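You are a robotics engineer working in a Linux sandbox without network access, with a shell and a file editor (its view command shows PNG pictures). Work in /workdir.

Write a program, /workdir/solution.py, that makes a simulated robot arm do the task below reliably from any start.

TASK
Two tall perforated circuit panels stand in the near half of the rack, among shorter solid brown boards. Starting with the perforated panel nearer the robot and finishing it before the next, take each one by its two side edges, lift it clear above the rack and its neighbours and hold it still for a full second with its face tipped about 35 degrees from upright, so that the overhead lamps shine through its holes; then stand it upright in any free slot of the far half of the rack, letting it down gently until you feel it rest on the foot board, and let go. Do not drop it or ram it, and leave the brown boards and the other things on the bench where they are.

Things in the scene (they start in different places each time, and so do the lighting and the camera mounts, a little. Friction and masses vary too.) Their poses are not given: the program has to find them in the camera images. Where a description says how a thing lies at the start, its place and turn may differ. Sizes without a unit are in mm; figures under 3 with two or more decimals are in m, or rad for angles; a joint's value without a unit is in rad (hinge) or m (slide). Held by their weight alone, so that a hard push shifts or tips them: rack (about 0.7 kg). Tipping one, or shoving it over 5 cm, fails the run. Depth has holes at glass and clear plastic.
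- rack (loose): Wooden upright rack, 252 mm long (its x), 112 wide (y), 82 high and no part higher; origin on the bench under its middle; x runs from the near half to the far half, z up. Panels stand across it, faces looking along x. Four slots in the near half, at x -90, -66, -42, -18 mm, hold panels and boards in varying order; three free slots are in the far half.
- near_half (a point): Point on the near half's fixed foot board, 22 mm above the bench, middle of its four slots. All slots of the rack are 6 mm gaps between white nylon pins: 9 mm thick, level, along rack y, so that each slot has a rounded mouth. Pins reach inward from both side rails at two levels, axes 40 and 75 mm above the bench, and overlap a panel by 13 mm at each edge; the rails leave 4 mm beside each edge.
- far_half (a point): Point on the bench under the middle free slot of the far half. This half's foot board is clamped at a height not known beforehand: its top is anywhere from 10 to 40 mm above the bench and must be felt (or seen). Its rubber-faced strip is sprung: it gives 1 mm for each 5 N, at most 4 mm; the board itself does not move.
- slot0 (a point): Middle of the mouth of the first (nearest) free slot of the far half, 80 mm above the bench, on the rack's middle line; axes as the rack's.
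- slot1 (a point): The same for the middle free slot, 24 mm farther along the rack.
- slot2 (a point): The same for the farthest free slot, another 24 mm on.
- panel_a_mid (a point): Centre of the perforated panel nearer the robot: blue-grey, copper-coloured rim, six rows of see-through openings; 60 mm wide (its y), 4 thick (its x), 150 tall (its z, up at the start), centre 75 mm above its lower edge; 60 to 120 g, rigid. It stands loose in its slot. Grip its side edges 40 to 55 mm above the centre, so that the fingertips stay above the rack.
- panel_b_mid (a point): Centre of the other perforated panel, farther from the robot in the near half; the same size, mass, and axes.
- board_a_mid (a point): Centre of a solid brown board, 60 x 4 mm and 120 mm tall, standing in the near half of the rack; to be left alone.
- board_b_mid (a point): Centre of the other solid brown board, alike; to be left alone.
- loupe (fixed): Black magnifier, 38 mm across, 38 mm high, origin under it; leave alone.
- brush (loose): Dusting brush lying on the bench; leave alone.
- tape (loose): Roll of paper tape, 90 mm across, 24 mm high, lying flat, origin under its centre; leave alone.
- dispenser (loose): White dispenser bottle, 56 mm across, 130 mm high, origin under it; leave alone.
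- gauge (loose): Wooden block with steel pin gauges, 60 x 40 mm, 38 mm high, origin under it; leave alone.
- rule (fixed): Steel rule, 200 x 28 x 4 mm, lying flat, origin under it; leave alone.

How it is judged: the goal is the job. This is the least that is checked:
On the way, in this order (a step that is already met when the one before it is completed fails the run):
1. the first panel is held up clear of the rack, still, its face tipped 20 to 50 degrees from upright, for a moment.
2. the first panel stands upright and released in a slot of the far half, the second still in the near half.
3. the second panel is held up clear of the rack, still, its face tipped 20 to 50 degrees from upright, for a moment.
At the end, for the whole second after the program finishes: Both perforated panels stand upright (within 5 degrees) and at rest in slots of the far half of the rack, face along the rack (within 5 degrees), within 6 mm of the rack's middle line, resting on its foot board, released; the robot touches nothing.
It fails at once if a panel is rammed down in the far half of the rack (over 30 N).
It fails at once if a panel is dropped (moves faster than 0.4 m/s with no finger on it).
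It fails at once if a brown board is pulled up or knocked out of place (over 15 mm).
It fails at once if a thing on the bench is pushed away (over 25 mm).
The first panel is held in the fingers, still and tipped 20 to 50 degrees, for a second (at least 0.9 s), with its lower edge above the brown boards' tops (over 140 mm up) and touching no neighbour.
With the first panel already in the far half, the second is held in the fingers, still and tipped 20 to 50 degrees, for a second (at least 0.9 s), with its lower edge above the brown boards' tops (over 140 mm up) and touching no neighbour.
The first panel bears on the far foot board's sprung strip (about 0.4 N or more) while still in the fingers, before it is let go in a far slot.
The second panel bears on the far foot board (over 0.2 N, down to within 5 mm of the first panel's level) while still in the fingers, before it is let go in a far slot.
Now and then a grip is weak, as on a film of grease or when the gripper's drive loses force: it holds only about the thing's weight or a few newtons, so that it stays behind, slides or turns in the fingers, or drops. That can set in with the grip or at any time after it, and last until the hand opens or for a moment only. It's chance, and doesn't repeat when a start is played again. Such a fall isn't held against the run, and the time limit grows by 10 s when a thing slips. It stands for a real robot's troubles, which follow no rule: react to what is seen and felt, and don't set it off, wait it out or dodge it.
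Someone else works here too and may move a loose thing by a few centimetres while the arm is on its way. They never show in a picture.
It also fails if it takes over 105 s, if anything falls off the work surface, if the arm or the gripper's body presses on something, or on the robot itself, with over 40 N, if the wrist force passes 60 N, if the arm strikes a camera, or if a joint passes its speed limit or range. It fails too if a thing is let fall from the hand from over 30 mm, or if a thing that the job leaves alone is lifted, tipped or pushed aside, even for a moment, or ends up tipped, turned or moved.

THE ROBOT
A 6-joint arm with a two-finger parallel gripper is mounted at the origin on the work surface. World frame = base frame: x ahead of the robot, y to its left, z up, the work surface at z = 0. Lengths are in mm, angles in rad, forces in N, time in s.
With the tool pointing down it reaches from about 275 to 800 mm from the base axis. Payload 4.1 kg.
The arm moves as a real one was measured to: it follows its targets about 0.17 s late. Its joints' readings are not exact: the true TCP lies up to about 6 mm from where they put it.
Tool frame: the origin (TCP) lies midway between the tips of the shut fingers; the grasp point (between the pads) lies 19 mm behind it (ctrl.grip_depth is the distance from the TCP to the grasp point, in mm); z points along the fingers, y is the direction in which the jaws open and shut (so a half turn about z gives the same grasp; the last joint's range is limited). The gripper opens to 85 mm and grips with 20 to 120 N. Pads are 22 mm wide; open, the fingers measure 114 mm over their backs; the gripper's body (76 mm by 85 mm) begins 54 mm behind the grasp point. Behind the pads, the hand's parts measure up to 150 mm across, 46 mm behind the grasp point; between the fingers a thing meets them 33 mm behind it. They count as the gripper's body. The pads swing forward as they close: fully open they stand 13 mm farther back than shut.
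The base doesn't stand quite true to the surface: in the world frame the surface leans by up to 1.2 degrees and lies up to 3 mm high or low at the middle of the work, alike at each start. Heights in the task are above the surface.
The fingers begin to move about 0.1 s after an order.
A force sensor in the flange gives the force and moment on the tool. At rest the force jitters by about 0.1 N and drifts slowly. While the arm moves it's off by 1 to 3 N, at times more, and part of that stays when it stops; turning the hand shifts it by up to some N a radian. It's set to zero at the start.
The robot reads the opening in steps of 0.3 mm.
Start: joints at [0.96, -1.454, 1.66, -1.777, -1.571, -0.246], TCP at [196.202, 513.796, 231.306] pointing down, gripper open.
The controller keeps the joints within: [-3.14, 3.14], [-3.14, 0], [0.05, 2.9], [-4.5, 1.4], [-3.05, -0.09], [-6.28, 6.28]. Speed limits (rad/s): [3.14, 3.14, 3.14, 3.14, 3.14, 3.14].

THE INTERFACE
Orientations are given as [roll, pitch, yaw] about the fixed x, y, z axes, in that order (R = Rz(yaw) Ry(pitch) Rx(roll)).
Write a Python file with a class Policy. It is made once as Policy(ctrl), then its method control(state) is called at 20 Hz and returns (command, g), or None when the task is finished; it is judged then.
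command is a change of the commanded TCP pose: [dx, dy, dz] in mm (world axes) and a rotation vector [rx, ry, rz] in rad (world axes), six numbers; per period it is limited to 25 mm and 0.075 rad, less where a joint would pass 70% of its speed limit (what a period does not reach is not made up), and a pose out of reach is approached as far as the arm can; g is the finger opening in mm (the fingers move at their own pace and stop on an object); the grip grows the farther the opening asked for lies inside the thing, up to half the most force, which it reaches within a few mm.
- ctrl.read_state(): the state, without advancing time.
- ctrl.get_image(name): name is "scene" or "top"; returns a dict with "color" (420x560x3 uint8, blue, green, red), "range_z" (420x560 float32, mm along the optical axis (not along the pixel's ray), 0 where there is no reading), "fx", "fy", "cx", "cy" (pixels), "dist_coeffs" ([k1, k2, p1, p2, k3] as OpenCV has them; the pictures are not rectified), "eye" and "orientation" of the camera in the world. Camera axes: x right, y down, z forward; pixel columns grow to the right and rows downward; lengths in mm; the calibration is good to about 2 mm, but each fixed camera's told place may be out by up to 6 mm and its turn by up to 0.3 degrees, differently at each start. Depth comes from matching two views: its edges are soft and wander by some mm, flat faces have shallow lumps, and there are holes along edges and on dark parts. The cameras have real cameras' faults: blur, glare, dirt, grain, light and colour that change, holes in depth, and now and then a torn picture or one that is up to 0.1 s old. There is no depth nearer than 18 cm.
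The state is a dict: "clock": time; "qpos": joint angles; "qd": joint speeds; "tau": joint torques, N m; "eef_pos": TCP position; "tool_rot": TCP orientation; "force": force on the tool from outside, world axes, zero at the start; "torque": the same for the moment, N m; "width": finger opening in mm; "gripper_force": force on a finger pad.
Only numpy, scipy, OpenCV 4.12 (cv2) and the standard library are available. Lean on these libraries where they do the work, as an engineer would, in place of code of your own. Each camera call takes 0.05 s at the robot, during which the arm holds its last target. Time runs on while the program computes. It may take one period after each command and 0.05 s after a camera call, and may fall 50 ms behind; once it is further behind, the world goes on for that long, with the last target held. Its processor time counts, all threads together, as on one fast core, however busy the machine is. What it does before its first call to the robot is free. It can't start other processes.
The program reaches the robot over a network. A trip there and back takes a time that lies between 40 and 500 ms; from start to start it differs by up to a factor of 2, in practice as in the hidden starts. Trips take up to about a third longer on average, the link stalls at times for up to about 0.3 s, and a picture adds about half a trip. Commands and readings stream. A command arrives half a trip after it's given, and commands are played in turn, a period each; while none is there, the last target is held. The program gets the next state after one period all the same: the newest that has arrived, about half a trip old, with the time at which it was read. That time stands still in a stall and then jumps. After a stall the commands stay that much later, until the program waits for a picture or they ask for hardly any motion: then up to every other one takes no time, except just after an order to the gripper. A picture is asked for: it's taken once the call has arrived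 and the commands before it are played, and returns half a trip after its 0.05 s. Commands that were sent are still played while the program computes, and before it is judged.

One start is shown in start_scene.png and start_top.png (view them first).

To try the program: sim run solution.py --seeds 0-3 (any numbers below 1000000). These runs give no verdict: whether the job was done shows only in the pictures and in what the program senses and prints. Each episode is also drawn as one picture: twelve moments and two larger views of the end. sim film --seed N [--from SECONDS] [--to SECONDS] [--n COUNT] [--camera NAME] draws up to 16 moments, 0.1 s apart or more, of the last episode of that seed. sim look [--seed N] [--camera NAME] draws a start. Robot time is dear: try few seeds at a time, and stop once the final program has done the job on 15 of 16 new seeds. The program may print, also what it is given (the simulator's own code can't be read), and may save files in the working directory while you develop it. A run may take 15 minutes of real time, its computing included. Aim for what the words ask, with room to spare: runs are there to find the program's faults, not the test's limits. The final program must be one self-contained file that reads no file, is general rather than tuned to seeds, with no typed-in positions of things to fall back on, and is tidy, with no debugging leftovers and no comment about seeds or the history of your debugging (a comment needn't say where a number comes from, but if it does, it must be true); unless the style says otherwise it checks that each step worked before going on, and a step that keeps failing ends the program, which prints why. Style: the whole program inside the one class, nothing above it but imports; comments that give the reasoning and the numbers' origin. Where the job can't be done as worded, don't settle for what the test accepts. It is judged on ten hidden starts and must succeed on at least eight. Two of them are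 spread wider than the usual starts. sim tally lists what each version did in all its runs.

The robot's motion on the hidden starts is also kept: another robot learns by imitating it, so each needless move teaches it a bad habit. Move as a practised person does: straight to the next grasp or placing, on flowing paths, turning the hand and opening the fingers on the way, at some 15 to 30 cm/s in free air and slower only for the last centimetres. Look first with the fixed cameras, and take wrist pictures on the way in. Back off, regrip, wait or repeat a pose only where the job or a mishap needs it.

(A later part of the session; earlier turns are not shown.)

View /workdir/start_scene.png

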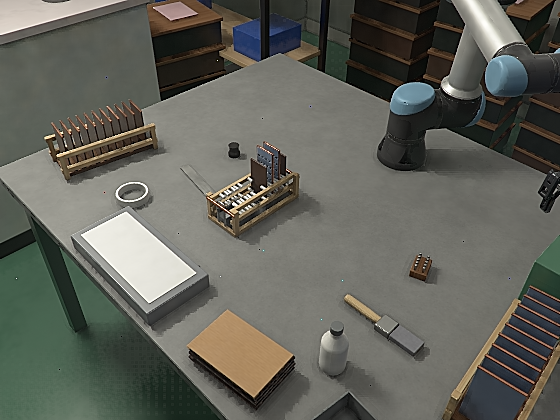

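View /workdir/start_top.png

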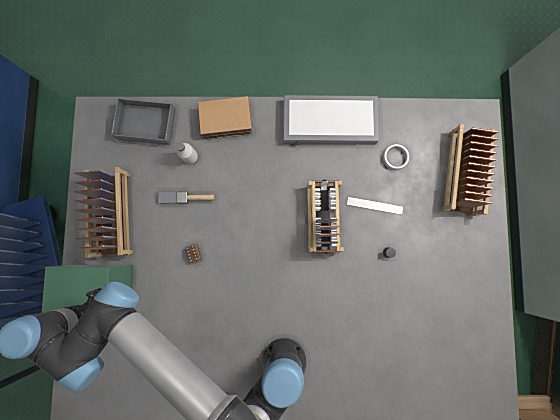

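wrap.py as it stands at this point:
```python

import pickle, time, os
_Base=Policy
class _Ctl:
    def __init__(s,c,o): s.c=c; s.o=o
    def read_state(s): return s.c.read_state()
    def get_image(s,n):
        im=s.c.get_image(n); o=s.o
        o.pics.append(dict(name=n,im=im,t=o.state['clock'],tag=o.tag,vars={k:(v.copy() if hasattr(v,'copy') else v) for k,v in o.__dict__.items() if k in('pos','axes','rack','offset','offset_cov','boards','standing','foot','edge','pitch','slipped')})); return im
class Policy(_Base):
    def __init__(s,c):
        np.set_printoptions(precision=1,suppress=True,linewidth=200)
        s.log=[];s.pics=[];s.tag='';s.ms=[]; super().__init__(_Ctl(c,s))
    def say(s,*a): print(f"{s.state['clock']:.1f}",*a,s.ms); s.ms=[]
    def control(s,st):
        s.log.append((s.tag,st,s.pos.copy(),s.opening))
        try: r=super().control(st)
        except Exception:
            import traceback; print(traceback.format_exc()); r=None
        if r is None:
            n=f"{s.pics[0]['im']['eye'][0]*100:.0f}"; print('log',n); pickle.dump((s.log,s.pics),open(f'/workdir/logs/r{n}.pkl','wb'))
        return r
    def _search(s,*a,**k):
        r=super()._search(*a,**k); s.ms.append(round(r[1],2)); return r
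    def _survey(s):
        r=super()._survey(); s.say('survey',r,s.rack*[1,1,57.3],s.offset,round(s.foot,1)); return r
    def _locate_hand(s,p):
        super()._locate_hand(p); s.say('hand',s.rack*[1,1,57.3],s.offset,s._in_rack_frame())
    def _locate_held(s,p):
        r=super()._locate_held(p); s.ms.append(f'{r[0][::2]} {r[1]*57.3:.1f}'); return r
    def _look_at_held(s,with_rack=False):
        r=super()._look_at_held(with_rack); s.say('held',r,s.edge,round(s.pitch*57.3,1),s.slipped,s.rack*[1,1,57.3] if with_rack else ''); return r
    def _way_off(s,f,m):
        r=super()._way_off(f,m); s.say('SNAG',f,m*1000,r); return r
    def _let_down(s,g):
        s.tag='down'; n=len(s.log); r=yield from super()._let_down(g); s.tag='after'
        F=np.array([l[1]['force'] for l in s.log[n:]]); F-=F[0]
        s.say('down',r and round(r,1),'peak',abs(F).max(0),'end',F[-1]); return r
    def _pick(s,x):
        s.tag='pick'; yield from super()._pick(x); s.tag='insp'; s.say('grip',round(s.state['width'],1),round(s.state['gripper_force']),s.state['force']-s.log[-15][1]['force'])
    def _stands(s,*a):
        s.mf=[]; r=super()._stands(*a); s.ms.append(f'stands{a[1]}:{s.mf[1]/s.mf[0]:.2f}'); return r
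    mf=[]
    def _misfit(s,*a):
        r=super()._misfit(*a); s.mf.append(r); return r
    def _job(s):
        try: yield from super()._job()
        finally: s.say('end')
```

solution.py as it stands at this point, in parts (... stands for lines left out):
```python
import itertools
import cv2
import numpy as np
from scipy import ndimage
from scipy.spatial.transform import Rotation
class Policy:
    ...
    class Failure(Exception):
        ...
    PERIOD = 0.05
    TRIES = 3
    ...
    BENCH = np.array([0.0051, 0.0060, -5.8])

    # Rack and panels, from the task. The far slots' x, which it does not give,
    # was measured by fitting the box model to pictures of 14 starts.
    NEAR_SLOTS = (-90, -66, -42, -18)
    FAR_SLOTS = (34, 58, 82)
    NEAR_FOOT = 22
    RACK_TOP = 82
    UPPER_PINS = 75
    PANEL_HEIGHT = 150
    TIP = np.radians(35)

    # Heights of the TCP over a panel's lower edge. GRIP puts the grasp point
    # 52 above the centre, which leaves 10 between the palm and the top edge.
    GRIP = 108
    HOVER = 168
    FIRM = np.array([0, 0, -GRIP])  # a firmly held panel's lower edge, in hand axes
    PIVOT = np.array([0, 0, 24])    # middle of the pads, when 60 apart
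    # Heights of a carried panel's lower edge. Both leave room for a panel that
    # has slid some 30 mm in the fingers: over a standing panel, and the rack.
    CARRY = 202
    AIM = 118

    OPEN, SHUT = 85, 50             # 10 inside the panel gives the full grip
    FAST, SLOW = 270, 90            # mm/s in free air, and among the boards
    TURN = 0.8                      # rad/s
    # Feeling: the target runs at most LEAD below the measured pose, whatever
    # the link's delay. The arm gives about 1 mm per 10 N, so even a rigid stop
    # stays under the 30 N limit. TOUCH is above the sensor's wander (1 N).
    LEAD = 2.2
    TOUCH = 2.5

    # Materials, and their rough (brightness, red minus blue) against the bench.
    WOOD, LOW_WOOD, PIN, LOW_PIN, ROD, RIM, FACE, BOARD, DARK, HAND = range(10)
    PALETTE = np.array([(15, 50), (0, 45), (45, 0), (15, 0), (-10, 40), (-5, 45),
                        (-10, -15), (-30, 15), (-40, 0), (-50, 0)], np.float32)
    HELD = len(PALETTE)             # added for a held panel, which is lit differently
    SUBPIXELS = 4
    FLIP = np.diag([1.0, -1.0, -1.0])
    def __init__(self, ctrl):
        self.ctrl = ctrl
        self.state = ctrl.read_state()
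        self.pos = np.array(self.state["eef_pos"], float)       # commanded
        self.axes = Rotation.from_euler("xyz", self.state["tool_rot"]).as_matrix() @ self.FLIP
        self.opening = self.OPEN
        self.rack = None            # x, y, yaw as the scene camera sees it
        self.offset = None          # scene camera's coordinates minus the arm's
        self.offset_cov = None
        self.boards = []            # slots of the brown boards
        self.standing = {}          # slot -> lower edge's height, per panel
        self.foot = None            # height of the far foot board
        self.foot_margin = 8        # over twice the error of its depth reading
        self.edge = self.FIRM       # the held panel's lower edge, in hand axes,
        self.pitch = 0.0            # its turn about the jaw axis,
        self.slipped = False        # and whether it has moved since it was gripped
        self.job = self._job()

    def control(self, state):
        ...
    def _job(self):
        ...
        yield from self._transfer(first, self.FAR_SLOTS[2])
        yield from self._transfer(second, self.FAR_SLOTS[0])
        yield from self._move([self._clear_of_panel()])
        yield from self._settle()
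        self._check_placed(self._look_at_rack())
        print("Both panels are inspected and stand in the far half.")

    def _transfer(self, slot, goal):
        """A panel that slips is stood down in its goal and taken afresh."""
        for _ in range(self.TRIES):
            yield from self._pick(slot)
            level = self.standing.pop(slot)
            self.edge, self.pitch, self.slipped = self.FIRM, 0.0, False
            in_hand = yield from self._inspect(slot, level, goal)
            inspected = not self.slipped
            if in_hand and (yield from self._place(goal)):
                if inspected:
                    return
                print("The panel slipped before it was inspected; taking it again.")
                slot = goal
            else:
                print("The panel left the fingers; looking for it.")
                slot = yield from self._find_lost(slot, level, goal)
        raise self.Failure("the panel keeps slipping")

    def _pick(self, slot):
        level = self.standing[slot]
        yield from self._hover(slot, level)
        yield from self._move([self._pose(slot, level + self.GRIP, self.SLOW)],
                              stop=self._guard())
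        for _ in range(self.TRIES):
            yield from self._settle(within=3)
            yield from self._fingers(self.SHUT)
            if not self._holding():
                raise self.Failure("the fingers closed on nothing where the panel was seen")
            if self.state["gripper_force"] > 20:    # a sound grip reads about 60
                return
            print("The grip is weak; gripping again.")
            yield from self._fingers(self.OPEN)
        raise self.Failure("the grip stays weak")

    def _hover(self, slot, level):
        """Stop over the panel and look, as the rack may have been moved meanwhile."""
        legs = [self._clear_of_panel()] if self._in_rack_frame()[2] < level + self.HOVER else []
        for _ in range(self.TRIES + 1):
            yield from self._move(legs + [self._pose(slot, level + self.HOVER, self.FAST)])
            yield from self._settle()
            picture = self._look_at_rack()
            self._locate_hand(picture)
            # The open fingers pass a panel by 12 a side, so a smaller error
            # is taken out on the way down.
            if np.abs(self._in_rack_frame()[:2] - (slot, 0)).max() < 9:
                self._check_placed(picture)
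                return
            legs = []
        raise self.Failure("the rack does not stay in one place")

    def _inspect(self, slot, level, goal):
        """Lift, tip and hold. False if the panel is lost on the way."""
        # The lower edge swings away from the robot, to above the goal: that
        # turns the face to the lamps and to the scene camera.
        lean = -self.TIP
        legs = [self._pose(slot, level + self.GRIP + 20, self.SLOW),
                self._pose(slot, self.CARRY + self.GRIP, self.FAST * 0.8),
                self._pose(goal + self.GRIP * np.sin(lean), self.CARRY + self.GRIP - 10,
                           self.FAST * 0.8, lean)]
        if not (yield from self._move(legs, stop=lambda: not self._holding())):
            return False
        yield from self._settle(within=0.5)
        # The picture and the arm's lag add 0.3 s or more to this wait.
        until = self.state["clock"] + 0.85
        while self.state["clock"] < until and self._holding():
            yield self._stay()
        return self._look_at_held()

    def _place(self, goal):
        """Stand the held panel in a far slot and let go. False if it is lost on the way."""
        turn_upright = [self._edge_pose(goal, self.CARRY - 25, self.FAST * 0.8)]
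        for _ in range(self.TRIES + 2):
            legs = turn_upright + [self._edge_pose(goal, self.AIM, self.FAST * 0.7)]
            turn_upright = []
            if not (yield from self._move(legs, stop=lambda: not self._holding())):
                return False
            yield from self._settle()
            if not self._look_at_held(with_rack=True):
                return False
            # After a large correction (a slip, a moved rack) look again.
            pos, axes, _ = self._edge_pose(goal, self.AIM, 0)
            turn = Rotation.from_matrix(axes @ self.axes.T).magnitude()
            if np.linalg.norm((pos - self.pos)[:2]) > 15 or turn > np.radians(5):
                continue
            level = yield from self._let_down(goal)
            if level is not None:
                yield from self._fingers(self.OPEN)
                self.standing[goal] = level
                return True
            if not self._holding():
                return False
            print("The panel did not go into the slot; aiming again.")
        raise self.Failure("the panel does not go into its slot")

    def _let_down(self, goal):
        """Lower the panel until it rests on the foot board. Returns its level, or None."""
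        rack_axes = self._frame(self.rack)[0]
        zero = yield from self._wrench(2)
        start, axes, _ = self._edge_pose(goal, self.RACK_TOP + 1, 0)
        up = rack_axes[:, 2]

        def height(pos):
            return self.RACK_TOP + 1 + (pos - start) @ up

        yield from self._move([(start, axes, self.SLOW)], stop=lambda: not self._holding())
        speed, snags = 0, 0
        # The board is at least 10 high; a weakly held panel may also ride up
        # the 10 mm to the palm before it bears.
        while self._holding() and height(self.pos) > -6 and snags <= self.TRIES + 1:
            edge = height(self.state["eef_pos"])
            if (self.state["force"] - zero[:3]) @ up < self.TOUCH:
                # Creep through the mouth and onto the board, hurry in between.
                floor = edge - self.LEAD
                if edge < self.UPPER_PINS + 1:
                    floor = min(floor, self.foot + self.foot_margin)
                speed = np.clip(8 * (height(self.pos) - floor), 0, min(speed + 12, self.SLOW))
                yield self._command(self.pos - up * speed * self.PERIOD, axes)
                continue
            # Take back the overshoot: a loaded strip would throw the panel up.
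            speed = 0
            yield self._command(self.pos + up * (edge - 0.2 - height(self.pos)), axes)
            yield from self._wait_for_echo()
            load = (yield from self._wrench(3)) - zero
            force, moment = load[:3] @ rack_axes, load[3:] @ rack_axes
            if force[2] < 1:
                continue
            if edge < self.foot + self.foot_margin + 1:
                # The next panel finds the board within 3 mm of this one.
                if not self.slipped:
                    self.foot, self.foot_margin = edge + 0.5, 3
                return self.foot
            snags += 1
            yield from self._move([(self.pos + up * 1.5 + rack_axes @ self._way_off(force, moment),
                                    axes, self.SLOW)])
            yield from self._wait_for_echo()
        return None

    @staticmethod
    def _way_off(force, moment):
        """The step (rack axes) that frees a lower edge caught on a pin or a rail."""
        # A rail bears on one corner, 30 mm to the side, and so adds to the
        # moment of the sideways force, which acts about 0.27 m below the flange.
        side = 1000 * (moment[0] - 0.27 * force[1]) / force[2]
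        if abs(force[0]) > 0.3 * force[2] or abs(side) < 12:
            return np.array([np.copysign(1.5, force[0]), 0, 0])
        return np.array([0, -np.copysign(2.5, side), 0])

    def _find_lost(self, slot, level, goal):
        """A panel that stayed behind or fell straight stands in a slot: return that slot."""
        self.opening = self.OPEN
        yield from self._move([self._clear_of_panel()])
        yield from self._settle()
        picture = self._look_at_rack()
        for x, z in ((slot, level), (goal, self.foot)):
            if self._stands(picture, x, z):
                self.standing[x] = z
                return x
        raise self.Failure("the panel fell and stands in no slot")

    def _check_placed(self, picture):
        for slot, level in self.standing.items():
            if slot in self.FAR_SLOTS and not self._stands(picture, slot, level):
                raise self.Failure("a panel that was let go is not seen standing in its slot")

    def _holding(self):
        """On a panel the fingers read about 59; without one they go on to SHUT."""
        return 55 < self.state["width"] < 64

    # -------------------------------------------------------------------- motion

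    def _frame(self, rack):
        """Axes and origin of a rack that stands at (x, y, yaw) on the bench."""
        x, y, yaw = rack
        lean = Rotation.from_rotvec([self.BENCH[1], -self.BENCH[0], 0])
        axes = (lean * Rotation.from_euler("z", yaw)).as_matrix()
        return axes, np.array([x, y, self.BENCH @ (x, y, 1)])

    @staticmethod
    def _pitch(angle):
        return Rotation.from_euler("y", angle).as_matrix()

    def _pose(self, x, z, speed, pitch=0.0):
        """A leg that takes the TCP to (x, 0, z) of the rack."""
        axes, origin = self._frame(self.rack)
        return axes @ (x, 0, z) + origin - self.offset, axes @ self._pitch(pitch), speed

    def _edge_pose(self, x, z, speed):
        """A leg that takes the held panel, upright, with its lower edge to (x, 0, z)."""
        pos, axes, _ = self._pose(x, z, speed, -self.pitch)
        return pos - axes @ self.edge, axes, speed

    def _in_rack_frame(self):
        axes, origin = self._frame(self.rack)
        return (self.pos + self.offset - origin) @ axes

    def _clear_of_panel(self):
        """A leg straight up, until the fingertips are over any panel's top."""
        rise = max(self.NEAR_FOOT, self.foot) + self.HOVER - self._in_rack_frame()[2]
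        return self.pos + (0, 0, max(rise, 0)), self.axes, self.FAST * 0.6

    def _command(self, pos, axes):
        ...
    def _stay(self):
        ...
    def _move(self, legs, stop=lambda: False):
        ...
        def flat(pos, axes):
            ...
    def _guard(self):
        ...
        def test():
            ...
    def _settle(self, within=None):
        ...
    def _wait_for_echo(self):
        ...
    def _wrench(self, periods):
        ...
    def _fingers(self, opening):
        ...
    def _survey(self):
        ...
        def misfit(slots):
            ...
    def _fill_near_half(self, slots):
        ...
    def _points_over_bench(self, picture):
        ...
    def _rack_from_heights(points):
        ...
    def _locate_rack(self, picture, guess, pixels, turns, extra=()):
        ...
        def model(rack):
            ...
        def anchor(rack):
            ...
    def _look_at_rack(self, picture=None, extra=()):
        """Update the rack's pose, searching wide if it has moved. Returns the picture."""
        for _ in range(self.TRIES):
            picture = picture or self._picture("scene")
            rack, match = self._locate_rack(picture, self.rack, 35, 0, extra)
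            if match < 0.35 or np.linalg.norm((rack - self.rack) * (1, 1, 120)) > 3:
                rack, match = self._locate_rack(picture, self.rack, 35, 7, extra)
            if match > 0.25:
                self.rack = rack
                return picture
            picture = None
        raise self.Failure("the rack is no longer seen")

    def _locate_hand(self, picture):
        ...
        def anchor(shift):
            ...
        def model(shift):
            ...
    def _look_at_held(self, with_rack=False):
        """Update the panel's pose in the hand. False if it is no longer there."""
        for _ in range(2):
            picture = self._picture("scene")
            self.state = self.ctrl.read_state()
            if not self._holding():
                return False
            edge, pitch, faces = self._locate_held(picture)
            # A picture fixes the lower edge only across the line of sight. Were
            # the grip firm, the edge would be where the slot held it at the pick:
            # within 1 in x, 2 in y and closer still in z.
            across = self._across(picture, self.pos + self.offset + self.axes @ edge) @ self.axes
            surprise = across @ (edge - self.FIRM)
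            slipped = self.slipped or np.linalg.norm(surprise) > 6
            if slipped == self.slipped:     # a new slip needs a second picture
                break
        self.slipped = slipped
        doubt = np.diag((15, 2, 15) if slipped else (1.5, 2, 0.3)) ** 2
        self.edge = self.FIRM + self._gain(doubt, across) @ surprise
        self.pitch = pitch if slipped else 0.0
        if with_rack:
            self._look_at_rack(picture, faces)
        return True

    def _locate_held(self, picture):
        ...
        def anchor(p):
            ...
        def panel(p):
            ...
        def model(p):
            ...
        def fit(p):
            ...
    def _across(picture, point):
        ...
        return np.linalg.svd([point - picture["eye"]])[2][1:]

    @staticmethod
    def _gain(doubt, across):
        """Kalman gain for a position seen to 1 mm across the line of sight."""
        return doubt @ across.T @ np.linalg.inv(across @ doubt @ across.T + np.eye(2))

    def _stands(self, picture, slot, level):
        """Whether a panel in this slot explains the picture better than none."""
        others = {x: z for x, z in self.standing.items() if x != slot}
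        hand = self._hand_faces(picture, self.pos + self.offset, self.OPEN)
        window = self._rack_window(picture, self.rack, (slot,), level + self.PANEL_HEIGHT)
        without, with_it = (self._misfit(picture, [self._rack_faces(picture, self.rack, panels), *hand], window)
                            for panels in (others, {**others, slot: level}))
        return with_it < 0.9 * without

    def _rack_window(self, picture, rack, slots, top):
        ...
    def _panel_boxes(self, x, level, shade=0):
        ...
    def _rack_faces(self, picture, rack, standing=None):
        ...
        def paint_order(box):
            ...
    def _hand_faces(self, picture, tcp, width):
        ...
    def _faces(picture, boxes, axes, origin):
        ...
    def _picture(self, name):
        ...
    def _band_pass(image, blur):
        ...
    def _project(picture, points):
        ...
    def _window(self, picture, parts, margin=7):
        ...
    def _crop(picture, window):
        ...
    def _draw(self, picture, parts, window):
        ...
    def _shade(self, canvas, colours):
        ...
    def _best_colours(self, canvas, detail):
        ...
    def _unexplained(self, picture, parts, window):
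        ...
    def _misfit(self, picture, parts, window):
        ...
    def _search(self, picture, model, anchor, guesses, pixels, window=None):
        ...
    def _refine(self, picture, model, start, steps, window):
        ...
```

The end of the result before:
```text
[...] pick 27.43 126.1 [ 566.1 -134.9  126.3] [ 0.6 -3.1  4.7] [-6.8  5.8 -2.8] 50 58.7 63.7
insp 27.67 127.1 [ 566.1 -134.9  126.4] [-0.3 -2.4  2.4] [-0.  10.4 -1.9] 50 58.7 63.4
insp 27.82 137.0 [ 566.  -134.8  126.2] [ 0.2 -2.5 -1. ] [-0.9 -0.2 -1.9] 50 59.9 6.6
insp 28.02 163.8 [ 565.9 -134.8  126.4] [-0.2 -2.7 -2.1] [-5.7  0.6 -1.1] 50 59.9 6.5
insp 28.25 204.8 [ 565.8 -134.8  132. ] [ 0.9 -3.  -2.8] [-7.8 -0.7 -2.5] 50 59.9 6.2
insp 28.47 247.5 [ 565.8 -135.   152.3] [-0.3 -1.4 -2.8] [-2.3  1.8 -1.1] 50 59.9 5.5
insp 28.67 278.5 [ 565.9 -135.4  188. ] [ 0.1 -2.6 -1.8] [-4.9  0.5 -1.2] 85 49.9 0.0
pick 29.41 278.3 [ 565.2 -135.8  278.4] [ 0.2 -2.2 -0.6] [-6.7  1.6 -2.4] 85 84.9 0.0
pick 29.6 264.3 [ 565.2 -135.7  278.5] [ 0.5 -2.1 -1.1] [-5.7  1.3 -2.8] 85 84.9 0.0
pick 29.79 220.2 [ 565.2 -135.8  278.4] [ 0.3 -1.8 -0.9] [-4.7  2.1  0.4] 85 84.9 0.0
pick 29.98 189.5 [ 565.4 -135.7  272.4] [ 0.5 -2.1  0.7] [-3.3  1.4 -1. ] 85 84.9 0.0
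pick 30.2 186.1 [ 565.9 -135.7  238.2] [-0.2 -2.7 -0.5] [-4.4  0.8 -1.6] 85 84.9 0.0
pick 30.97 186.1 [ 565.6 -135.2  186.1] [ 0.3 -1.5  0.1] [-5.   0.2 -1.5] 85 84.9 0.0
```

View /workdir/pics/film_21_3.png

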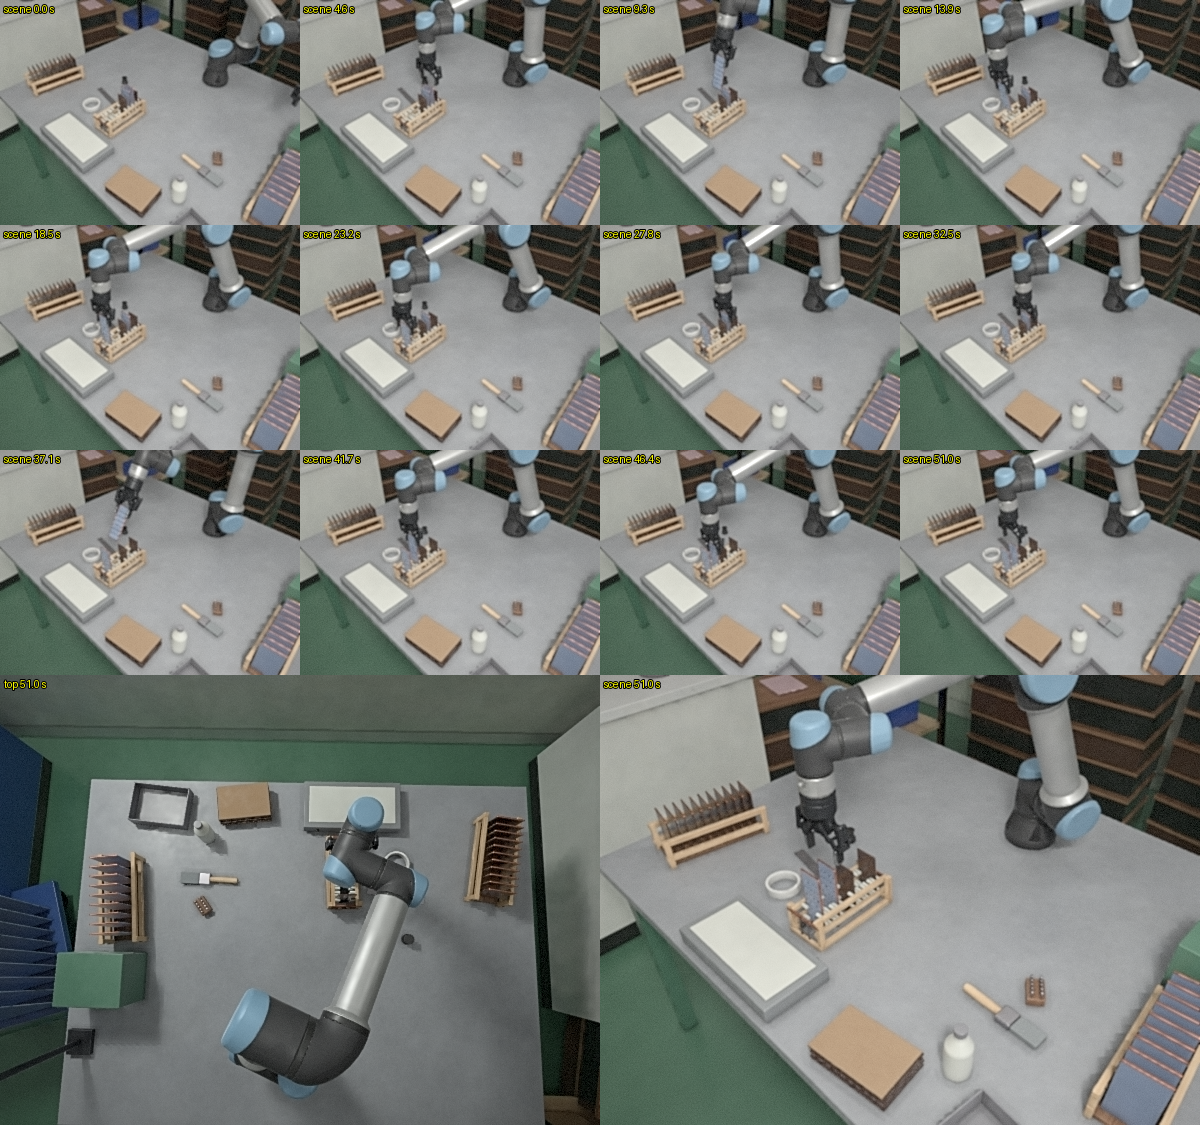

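```bash
cd /workdir; cat > ed2.py <<'E'
s=open('solution.py').read()
def R(a,b):
    global s
    assert s.count(a)>=1,a
    s=s.replace(a,b)
a=s.index('    def _transfer'); b=s.index('    @staticmethod\n    def _way_off')
s=s[:a]+'''    def _transfer(self, slot, goal):
        """A panel that slips before it is inspected is stood down and taken afresh."""
        for _ in range(self.TRIES + 1):
            level = self.standing[slot]
            yield from self._hover(slot, level)
            del self.standing[slot]
            inspected = yield from self._take_and_inspect(slot, level, goal)
            if self._holding() and (yield from self._place(goal)):
                if inspected:
                    return
                print("The panel slipped before it was inspected; taking it again.")
                slot = goal
            else:
                print("The panel left the fingers; looking for it.")
                slot = yield from self._find_lost(slot, level, goal)
        raise self.Failure("the panel keeps slipping")

    def _hover(self, slot, level):
        """Stop over the panel and look, as the rack may have been moved meanwhile."""
        legs = [self._clear_of_panel()]
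        for _ in range(self.TRIES + 1):
            yield from self._move(legs + [self._pose(slot, level + self.HOVER, self.FAST)])
            yield from self._settle()
            before = self.rack
            picture = self._look_at_rack()
            if self._apart(self.rack, before) < 5:
                self._locate_hand(picture)
                self._check_placed(picture)
                return
            print("The rack has been moved; following it.")
            legs = []
        raise self.Failure("the rack does not stay in one place")

    def _take_and_inspect(self, slot, level, goal):
        """Grip, lift, tip and hold. True if the panel was firm and still for the second."""
        # The lower edge swings away from the robot, to above the goal: that
        # turns the face to the lamps and to the scene camera.
        lift = [self._pose(slot, level + self.GRIP + 35, self.SLOW),
                self._pose(slot, self.CARRY + self.GRIP, self.LADEN),
                self._pose(goal - self.GRIP * np.sin(self.TIP), self.CARRY + self.GRIP - 10,
                           self.LADEN, -self.TIP)]

        def weak_in_slot():
            return self._weak() and self._in_rack_frame()[2] < self.UPPER_PINS + self.GRIP - 15

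        # Be centred before the open fingertips reach the panel's top.
        reach = [self._pose(slot, level + self.GRIP + 45, self.SLOW)]
        for _ in range(self.TRIES):
            yield from self._move(reach + [self._pose(slot, level + self.GRIP, self.SLOW)], self._guard())
            yield from self._settle(within=8)
            yield from self._fingers(self.SHUT)
            self.edge, self.pitch, self.slipped = self.FIRM, 0.0, False
            if (yield from self._move(lift, lambda: not self._holding() or weak_in_slot())):
                return (yield from self._hold())
            if not self._holding():
                return False
            print("The grip is weak; setting the panel back to grip it again.")
            yield from self._set_back(level)
            yield from self._fingers(self.OPEN)
            reach = []
        raise self.Failure("the grip stays weak")

    def _set_back(self, level):
        """Undo the start of a lift, by feel, as the panel may have slid in the fingers."""
        up = self._frame(self.rack)[0][:, 2]
        yield from self._wait_for_echo()
        zero = self.state["force"]
        while self._in_rack_frame()[2] > level + self.GRIP and (self.state["force"] - zero) @ up < self.TOUCH:
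            room = self.LEAD - (self.state["eef_pos"] - self.pos) @ up
            yield self._command(self.pos - up * np.clip(room, 0, 0.5), self.axes)

    def _hold(self):
        """A second by the arm's own clock, then a picture to see that the panel is still tipped."""
        yield from self._settle(within=0.5)
        until, squeeze = self.state["clock"] + 1.0, []
        while self.state["clock"] < until and self._holding() and not self._weak():
            squeeze.append(self.state["gripper_force"])
            yield self._stay()
        steady = self.state["clock"] >= until and min(squeeze) > 0.8 * max(squeeze)
        return self._look_at_held() and steady and not self.slipped

    def _place(self, goal):
        """Stand the held panel in a far slot and let go. False if it is lost on the way."""
        legs = [self._edge_pose(goal, self.CARRY - 25, self.LADEN)]
        for _ in range(self.TRIES + 2):
            yield from self._move(legs + [self._edge_pose(goal, self.AIM, self.LADEN)],
                                  lambda: not self._holding())
            legs = []
            yield from self._settle()
            if not self._look_at_held(with_rack=True):
                return False
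            # After a large correction (a slip, a moved rack) look again.
            pos, axes, _ = self._edge_pose(goal, self.AIM, 0)
            turn = Rotation.from_matrix(axes @ self.axes.T).magnitude()
            if np.linalg.norm((pos - self.pos)[:2]) > 15 or turn > np.radians(5):
                continue
            if (yield from self._let_down(goal)):
                yield from self._fingers(self.OPEN)
                self.standing[goal] = self.foot
                return True
            if not self._holding():
                return False
            print("The panel did not go into the slot; aiming again.")
            self.slipped = True     # so that the next picture outweighs the pick
        raise self.Failure("the panel does not go into its slot")

    def _let_down(self, goal):
        """Lower the panel through the slot. True once it is felt to rest on the foot board."""
        rack_axes = self._frame(self.rack)[0]
        up = rack_axes[:, 2]
        zero = yield from self._wrench(2)
        squeeze = self.state["gripper_force"]
        # After a slip the edge's height is known only from a picture.
        doubt = 3 if self.slipped else 0
        mouth = self.PIN_TOPS - 1 + doubt
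        start, axes, _ = self._edge_pose(goal, mouth, 0)

        def height(pos):
            return mouth + (pos - start) @ up

        def grip_changed():
            return self.state["gripper_force"] < 0.8 * squeeze

        # Be lined up well before the mouth.
        if not (yield from self._move([(start + 15 * up, axes, self.SLOW), (start, axes, self.SLOW)],
                                      lambda: not self._holding() or grip_changed())):
            return False
        speed, snags, slid = 0, 0, False
        # The board is at least 10 high, but a weakly held panel rides up in the
        # fingers until it meets the palm, 10 above where a firm one has its top.
        lowest = 10 - 15 + (self.edge[2] + self.GRIP)
        while self._holding() and height(self.pos) > lowest and snags <= self.TRIES:
            edge = height(self.state["eef_pos"])
            slid = slid or grip_changed()
            through = edge < self.PIN_TOPS - 2 - doubt
            near_foot = self.foot + self.foot_margin + doubt
            if (self.state["force"] - zero[:3]) @ up < self.TOUCH:
                # Creep through the mouth and onto the board, hurry in between.
                floor = edge - (self.SOFT_LEAD if through else self.LEAD)
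                if through and not slid:
                    floor = min(floor, near_foot)
                speed = np.clip(8 * (height(self.pos) - floor), 0, min(speed + 15, self.SLOW))
                yield self._command(self.pos - up * speed * self.PERIOD, axes)
                continue
            # Take back the overshoot: a loaded strip would throw the panel up.
            speed = 0
            yield self._command(self.pos + up * (edge - 0.2 - height(self.pos)), axes)
            yield from self._wait_for_echo()
            load = (yield from self._wrench(3)) - zero
            force, moment = load[:3] @ rack_axes, load[3:] @ rack_axes
            if force[2] < 1:
                continue
            if slid and through:
                return True
            if edge < near_foot + 6:
                if not self._weak() and edge > self.foot - 12:
                    self.foot, self.foot_margin = edge + 0.5, 0.5 + doubt
                return True
            snags += 1
            yield from self._move([(self.pos + up * 1.5 + rack_axes @ self._way_off(force, moment),
                                    axes, self.SLOW)])
            yield from self._wait_for_echo()
        return False

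'''+s[b:]
R('''        return 55 < self.state["width"] < 64
''','''        return 55 < self.state["width"] < 64

    def _weak(self):
        """A sound grip reads about 63 N."""
        return self.state["gripper_force"] < 20
''')
R('''    RACK_TOP = 82
    UPPER_PINS = 75
''','''    RACK_TOP = 82
    UPPER_PINS = 75
    PIN_TOPS = 79.5
''')
R('''    FAST, SLOW = 270, 90            # mm/s in free air, and among the boards
''','''    FAST, LADEN, SLOW = 270, 210, 90    # mm/s: empty, with a panel, in the rack
''')
R('''    # the link's delay. The arm gives about 1 mm per 10 N, so even a rigid stop
    # stays under the 30 N limit. TOUCH is above the sensor's wander (1 N).
    LEAD = 2.2
''','''    # the link's delay. As measured, the arm gives 1 mm per 10 N, so even a rigid
    # stop stays under the 30 N limit; with the sprung strip it is 1 mm per 3.2 N,
    # so SOFT_LEAD ends near 10 N. TOUCH is above the sensor's wander (1 N).
    LEAD, SOFT_LEAD = 2.0, 3.0
''')
R('self.foot_margin = 8        # over twice the error of its depth reading','self.foot_margin = 4        # doubt about it, until it has been felt')
R('''    def _in_rack_frame(self):''','''    @staticmethod
    def _apart(rack, other):
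        """About how far the rack's ends (120 from its middle) differ between two poses."""
        return np.linalg.norm((rack - other) * (1, 1, 120))

    def _in_rack_frame(self):''')
R('np.linalg.norm((rack - self.rack) * (1, 1, 120)) > 3','self._apart(rack, self.rack) > 3')
R('match < 0.35','match < 0.25')
R('''        return self.pos + (0, 0, max(rise, 0)), self.axes, self.FAST * 0.6''','''        return self.pos + (0, 0, max(rise, 0)), self.axes, self.LADEN''')
R('rise = max(self.NEAR_FOOT, self.foot) + self.HOVER - self._in_rack_frame()[2]','rise = max(self.standing.values(), default=self.foot) + self.HOVER - 10 - self._in_rack_frame()[2]')
R('''            slipped = self.slipped or np.linalg.norm(surprise) > 6
            if slipped == self.slipped:     # a new slip needs a second picture
''','''            # If the pads' force has fallen from its 63 N, less is proof of a slip;
            # if not, a new slip needs a second picture.
            felt = self.state["gripper_force"] < 50
            slipped = self.slipped or np.linalg.norm(surprise) > (4 if felt else 6)
            if felt or slipped == self.slipped:
''')
open('solution.py','w').write(s)
w=open('wrap.py').read()
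w=w.replace("r and round(r,1)","r,round(s.foot,1)")
a=w.index('    def _pick'); b=w.index('    def _stands')
w=w[:a]+'''    def _fingers(s,o):
        yield from super()._fingers(o); s.tag='insp' if o<60 else 'open'
        if o<60: s.say('grip',round(s.state['width'],1),round(s.state['gripper_force']),s.state['force']-s.log[-10][1]['force'])
'''+w[b:]
w=w.replace("        try: r=super().control(st)","""        g0=s.log[max(len(s.log)-2,0):][0][1]['gripper_force']
        if s.opening<60 and g0>20 and st['gripper_force']<.8*g0: s.say('FORCE DROP',round(st['gripper_force'],1),st['eef_pos'])
        try: r=super().control(st)""")
open('wrap.py','w').write(w)
E
python3 ed2.py; cat solution.py wrap.py > dev.py; sim run dev.py --seeds 5-12 | grep -v -e printed -e drawn
```

```text
seed 5: ran (34.82 s, 0.21 s of it while the program computed)
  peaks (forces smoothed over 0.04 s; joint_speed as a share of its limit): {'wrist_N': 7.47, 'joint_speed': 0.37}
    0.0 survey (-66, -18) [550.5 -14.5  -6. ] [ 0.6 -4.8  0. ] 23.4 [0.69, 0.65]
    3.8 hand [550.9 -14.6  -6. ] [-1.5 -4.6  0.5] [-68.5   0.1 190.5] [0.72, 0.55]
    6.2 grip 58.7 63 [-1.4 -0.3  5.2] []
    10.5 held True [  -0.8    1.4 -108. ] 0.0 False  [0.39, '[  -3.  -108.7] 0.5']
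    12.7 held True [  -0.1   -1.2 -108. ] 0.0 False [551.  -14.8  -5.9] [0.32, '[   0.9 -106. ] -0.2', 0.68]
    16.9 down True 25.6 peak [1.5 1.  7.6] end [-1.  -0.1  4.5] []
    18.7 hand [551.  -14.7  -5.8] [-0.5 -4.7  0.2] [-16.9  -0.  189.7] [0.71, 0.52]
    21.0 grip 58.7 63 [-1.7 -0.8  5.2] ['stands82:0.35']
    25.1 held True [  -0.9    0.5 -107.9] 0.0 False  [0.41, '[  -2.1 -107.2] 0.4']
    27.3 held True [  -0.    -0.3 -108. ] 0.0 False [551.2 -14.7  -5.9] [0.38, '[   0.2 -107.5] -0.0', 0.67]
    31.6 down True 24.8 peak [1.9 1.1 9. ] end [-1.4  0.1  3.8] []
    Both panels are inspected and stand in the far half.
    33.0 end [0.68, 'stands82:0.45', 'stands34:0.41']
    log 34829
seed 6: ran (39.78 s, 0.31 s of it while the program computed)
  peaks (forces smoothed over 0.04 s; joint_speed as a share of its limit): {'wrist_N': 7.38, 'joint_speed': 0.36}
    0.0 survey (-66, -18) [521.9  27.7  -3.5] [5.7 1.4 0. ] 21.4 [0.68, 0.56]
    3.5 hand [522.4  28.   -3.7] [3.6 1.9 0.4] [-68.6  -0.2 190.4] [0.65, 0.57]
    5.9 grip 58.7 63 [-0.6 -0.4  4.7] []
    6.1 FORCE DROP 30.8 [452.4  29.6 126.4] []
    10.2 held True [  -2.3    2.8 -107.9] 0.0 False  [0.37, '[  -7.8 -107.9] 3.6']
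    12.9 held True [  -6.7    0.1 -106.5] 3.8 True [522.7  28.2  -3.5] [0.35, '[  -6.7 -105.8] 3.7', 0.37, '[  -6.8 -106.6] 3.8', 0.55]
    20.8 down True 18.9 peak [3.2 1.8 8.5] end [2.  0.6 2.1] []
    22.6 hand [521.4  27.   -3.5] [4.9 0.7 0.6] [-15.4   0.3 190.1] [0.62, 0.57]
    24.9 grip 58.7 63 [-0.6  0.6  5.3] ['stands82:0.29']
    29.1 held True [  -1.     0.5 -107.9] 0.0 False  [0.39, '[  -2.2 -106.8] 1.5']
    31.3 held True [  -0.4    0.1 -108. ] 0.0 False [522.   27.9  -3.4] [0.38, '[  -0.6 -108. ] 0.7', 0.6]
    36.4 down True 16.6 peak [1.6 1.2 8.1] end [ 0.1 -0.2  2.6] []
    Both panels are inspected and stand in the far half.
    38.0 end [0.55, 'stands82:0.37', 'stands34:0.43']
    log 37545
seed 7: ran (33.47 s, 0.42 s of it while the program computed)
  peaks (forces smoothed over 0.04 s; joint_speed as a share of its limit): {'wrist_N': 5.99, 'joint_speed': 0.37}
    0.0 survey (-90, -18) [582.6 181.   -7.8] [-3.3  3.7  0. ] 34.5 [0.66, 0.62]
    3.1 hand [581.  180.4  -7.9] [-6.7  4.6  0.7] [-92.    1.  190.7] [0.68, 0.48]
    5.4 grip 58.7 63 [-0.8 -0.5  4.7] []
    9.6 held True [  -0.3    0.9 -108. ] 0.0 False  [0.4, '[  -1.9 -108.7] 1.5']
    11.9 held True [   0.5   -0.4 -108. ] 0.0 False [581.5 181.1  -7.9] [0.31, '[   1.2 -107.3] 0.9', 0.64]
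    16.4 down True 34.9 peak [2.  1.8 6.9] end [-0.9  1.   2.9] []
    18.1 hand [582.  181.3  -7.9] [-5.1  3.4  0.8] [-16.6  -1.2 190.1] [0.65, 0.41]
    20.3 grip 58.7 63 [-0.6 -0.1  4.4] ['stands82:0.45']
    24.3 held True [  -0.9    0.2 -107.9] 0.0 False  [0.42, '[  -1.7 -107. ] 0.9']
    26.4 held True [  -0.3   -0.8 -108. ] 0.0 False [582.1 181.4  -7.9] [0.34, '[   0.4 -106.4] 0.7', 0.62]
    30.4 down True 34.2 peak [1.3 1.5 7.2] end [-0.8 -0.6  3.5] []
    Both panels are inspected and stand in the far half.
    31.7 end [0.63, 'stands82:0.40', 'stands34:0.39']
    log 33516
seed 8: ran (35.96 s, 0.41 s of it while the program computed)
  peaks (forces smoothed over 0.04 s; joint_speed as a share of its limit): {'wrist_N': 7.56, 'joint_speed': 0.38}
    0.0 survey (-66, -18) [601.5 164.5   8.2] [3.8 2.4 0. ] 25.8 [0.69, 0.29]
    3.4 hand [601.7 164.7   8.1] [ 4.3  2.6 -0.2] [-65.7  -0.1 189.8] [0.38, 0.57]
    6.0 grip 58.7 63 [-0.6 -1.5  5.4] []
    10.4 held True [  -0.7    0.9 -107.9] 0.0 False  [0.28, '[  -3.5 -107.6] 2.8']
    11.9 FORCE DROP 50.9 [668.5 169.6 284.3] []
    12.0 FORCE DROP 10.9 [670.9 170.  281.9] []
    12.7 held True [   0.1    0.1 -108. ] 0.0 False [601.7 164.7   8. ] [0.32, '[  -0.  -108.2] 0.8', 0.31]
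    16.7 down True 32.3 peak [2.1 1.5 8.3] end [-0.9 -0.1  3.8] []
    18.5 hand [602.  164.8   7.8] [ 5.9  1.4 -0.2] [-16.9  -1.6 189.9] [0.41, 0.47]
    20.9 grip 58.7 63 [-0.1  0.4  4.6] ['stands82:0.44']
    25.1 held True [  -0.9    0.8 -107.9] 0.0 False  [0.3, '[  -3.5 -106.8] 2.0']
    27.3 held True [  -0.9   -0.4 -108. ] 0.0 False [602.  164.6   7.8] [0.33, '[  -0.5 -106.7] 0.8', 0.33]
    32.6 down True 28.1 peak [2.1 1.4 8.3] end [-1.5 -1.   3. ] []
    Both panels are inspected and stand in the far half.
    34.0 end [0.4, 'stands82:0.55', 'stands34:0.44']
    log 37027
seed 9: ran (35.52 s, 0.28 s of it while the program computed)
  peaks (forces smoothed over 0.04 s; joint_speed as a share of its limit): {'wrist_N': 7.27, 'joint_speed': 0.28}
    0.0 survey (-66, -42) [ 510.9 -109.     8. ] [-6.1  5.5  0. ] 32.6 [0.71, 0.65]
    4.0 hand [ 510.9 -109.     8.1] [-0.7  6.9 -1.8] [-60.5   0.7 188.1] [0.7, 0.48]
    6.4 grip 58.7 63 [-0.7  0.1  5.8] []
    10.6 held True [  -0.4    1.4 -108. ] 0.0 False  [0.46, '[  -3.2 -108.9] 0.9']
    12.8 held True [  -0.2    0.5 -108. ] 0.0 False [ 510.9 -109.     8. ] [0.42, '[  -1.  -108.7] 0.1', 0.66]
    17.6 down True 31.9 peak [1.2 1.  7.5] end [-0.3  0.6  4. ] []
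    19.5 hand [ 511.  -108.9    8. ] [ 0.3  6.4 -2. ] [-41.1  -0.7 189.8] [0.7, 0.48]
    21.8 grip 58.7 63 [-1.   0.9  6.5] ['stands82:0.40']
    25.9 held True [   0.     0.6 -108.1] 0.0 False  [0.47, '[  -1.  -108.9] -0.4']
    28.1 held True [  -0.6    0.8 -108. ] 0.0 False [ 511. -109.    8.] [0.41, '[  -2.  -109.1] 0.5', 0.67]
    32.3 down True 31.7 peak [1.3 1.2 7.5] end [0.2 0.5 2.4] []
    Both panels are inspected and stand in the far half.
    33.7 end [0.69, 'stands82:0.30', 'stands34:0.53']
    log 34865
seed 10: ran (34.82 s, 0.27 s of it while the program computed)
  peaks (forces smoothed over 0.04 s; joint_speed as a share of its limit): {'wrist_N': 6.3, 'joint_speed': 0.37}
    0.0 survey (-90, -18) [589.  -45.9 -10.4] [0. 7. 0.] 33.0 [0.72, 0.67]
    3.7 hand [590.  -45.8 -10.4] [ 1.1  8.  -0.5] [-90.1   0.8 189.5] [0.71, 0.52]
    6.3 grip 58.7 63 [-0.2  0.3  4.9] []
    10.6 held True [  -0.5    0.6 -108. ] 0.0 False  [0.46, '[  -1.4 -108.2] 0.6']
    12.7 held True [   0.6   -1.  -108. ] 0.0 False [590.4 -45.7 -10.4] [0.4, '[   1.4 -106.7] -0.2', 0.71]
    17.3 down True 33.6 peak [1.2 1.  7.4] end [-0.9 -0.2  2.9] []
    19.0 hand [590.5 -45.6 -10.3] [ 2.2  7.3 -0.4] [-17.   -0.5 190.2] [0.71, 0.45]
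    21.4 grip 58.7 63 [-0.4  0.4  4. ] ['stands82:0.33']
    25.3 held True [  -0.9    0.  -107.9] 0.0 False  [0.47, '[  -1.3 -107.1] 0.2']
    27.6 held True [  -0.4   -2.3 -107.9] 0.0 False [590.5 -45.7 -10.3] [0.43, '[   0.9 -104.5] -0.3', 0.71]
    31.7 down True 32.7 peak [1.5 1.  7.2] end [-0.7  0.3  3.2] []
    Both panels are inspected and stand in the far half.
    33.0 end [0.7, 'stands82:0.38', 'stands34:0.34']
    log 37507
seed 11: ran (36.86 s, 0.36 s of it while the program computed)
  peaks (forces smoothed over 0.04 s; joint_speed as a share of its limit): {'wrist_N': 7.15, 'joint_speed': 0.37}
    0.0 survey (-90, -42) [547.2  93.4 -13.5] [ 4.2 -3.4  0. ] 27.4 [0.71, 0.54]
    3.4 hand [547.3  93.4 -13.6] [-2.  -2.5  1.4] [-96.4  -0.7 191.4] [0.53, 0.59]
    6.1 grip 58.7 63 [-0.4 -0.1  5.4] []
    10.4 held True [  -0.6    0.5 -108. ] 0.0 False  [0.32, '[  -1.5 -108. ] 0.6']
    12.6 held True [   0.7   -0.2 -108. ] 0.0 False [547.2  93.2 -13.4] [0.28, '[   1.1 -107.9] 0.1', 0.49]
    18.0 down True 26.3 peak [1.4 1.  8. ] end [-0.3 -0.3  3.2] []
    20.1 hand [547.1  93.2 -13.3] [-1.2 -2.9  1.3] [-41.   -0.1 189.9] [0.53, 0.58]
    22.6 grip 58.7 63 [-0.6  0.2  4.6] ['stands82:0.19']
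    26.8 held True [  -0.6   -0.  -107.9] 0.0 False  [0.33, '[  -0.8 -107.3] 0.4']
    29.0 held True [   0.5   -0.2 -108. ] 0.0 False [547.4  93.2 -13.3] [0.33, '[   0.8 -107.7] 0.4', 0.52]
    33.5 down True 25.7 peak [1.2 1.2 7.4] end [-0.   0.1  3. ] []
    Both panels are inspected and stand in the far half.
    34.9 end [0.55, 'stands82:0.26', 'stands34:0.27']
    log 34522
seed 12: ran (34.97 s, 0.33 s of it while the program computed)
  peaks (forces smoothed over 0.04 s; joint_speed as a share of its limit): {'wrist_N': 6.73, 'joint_speed': 0.37}
    0.0 survey (-90, -42) [525.2  30.3  -9.1] [ 2.9 -0.3  0. ] 36.2 [0.81, 0.63]
    3.5 hand [526.   30.8  -9.4] [ 1.7  5.6 -1. ] [-92.9   4.6 189. ] [0.63, 0.61]
    5.9 grip 58.7 63 [-0.6 -0.4  5.3] []
    10.2 held True [   0.1    1.8 -108.1] 0.0 False  [0.41, '[  -2.2 -110.2] 0.3']
    12.4 held True [   0.1   -1.1 -108. ] 0.0 False [526.3  30.8  -9.4] [0.34, '[   1.  -106.2] -0.2', 0.58]
    16.7 down True 38.8 peak [1.3 1.5 7.7] end [-0.  -0.1  4. ] []
    18.6 hand [526.4  31.   -9.3] [ 2.9  4.6 -0.9] [-40.7  -0.9 190.1] [0.62, 0.64]
    21.0 grip 58.7 63 [-0.9 -0.3  4.9] ['stands82:0.23']
    25.1 held True [  -0.5    1.6 -108. ] 0.0 False  [0.46, '[  -3.  -109.2] 0.4']
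    27.3 held True [  -0.1   -0.1 -108. ] 0.0 False [526.5  31.   -9.3] [0.36, '[  -0.  -107.8] -0.0', 0.6]
    31.7 down True 38.3 peak [1.9 1.7 7.8] end [-1.4 -0.3  3.2] []
    Both panels are inspected and stand in the far half.
    33.1 end [0.62, 'stands82:0.27', 'stands34:0.34']
    log 35792
8 run
```

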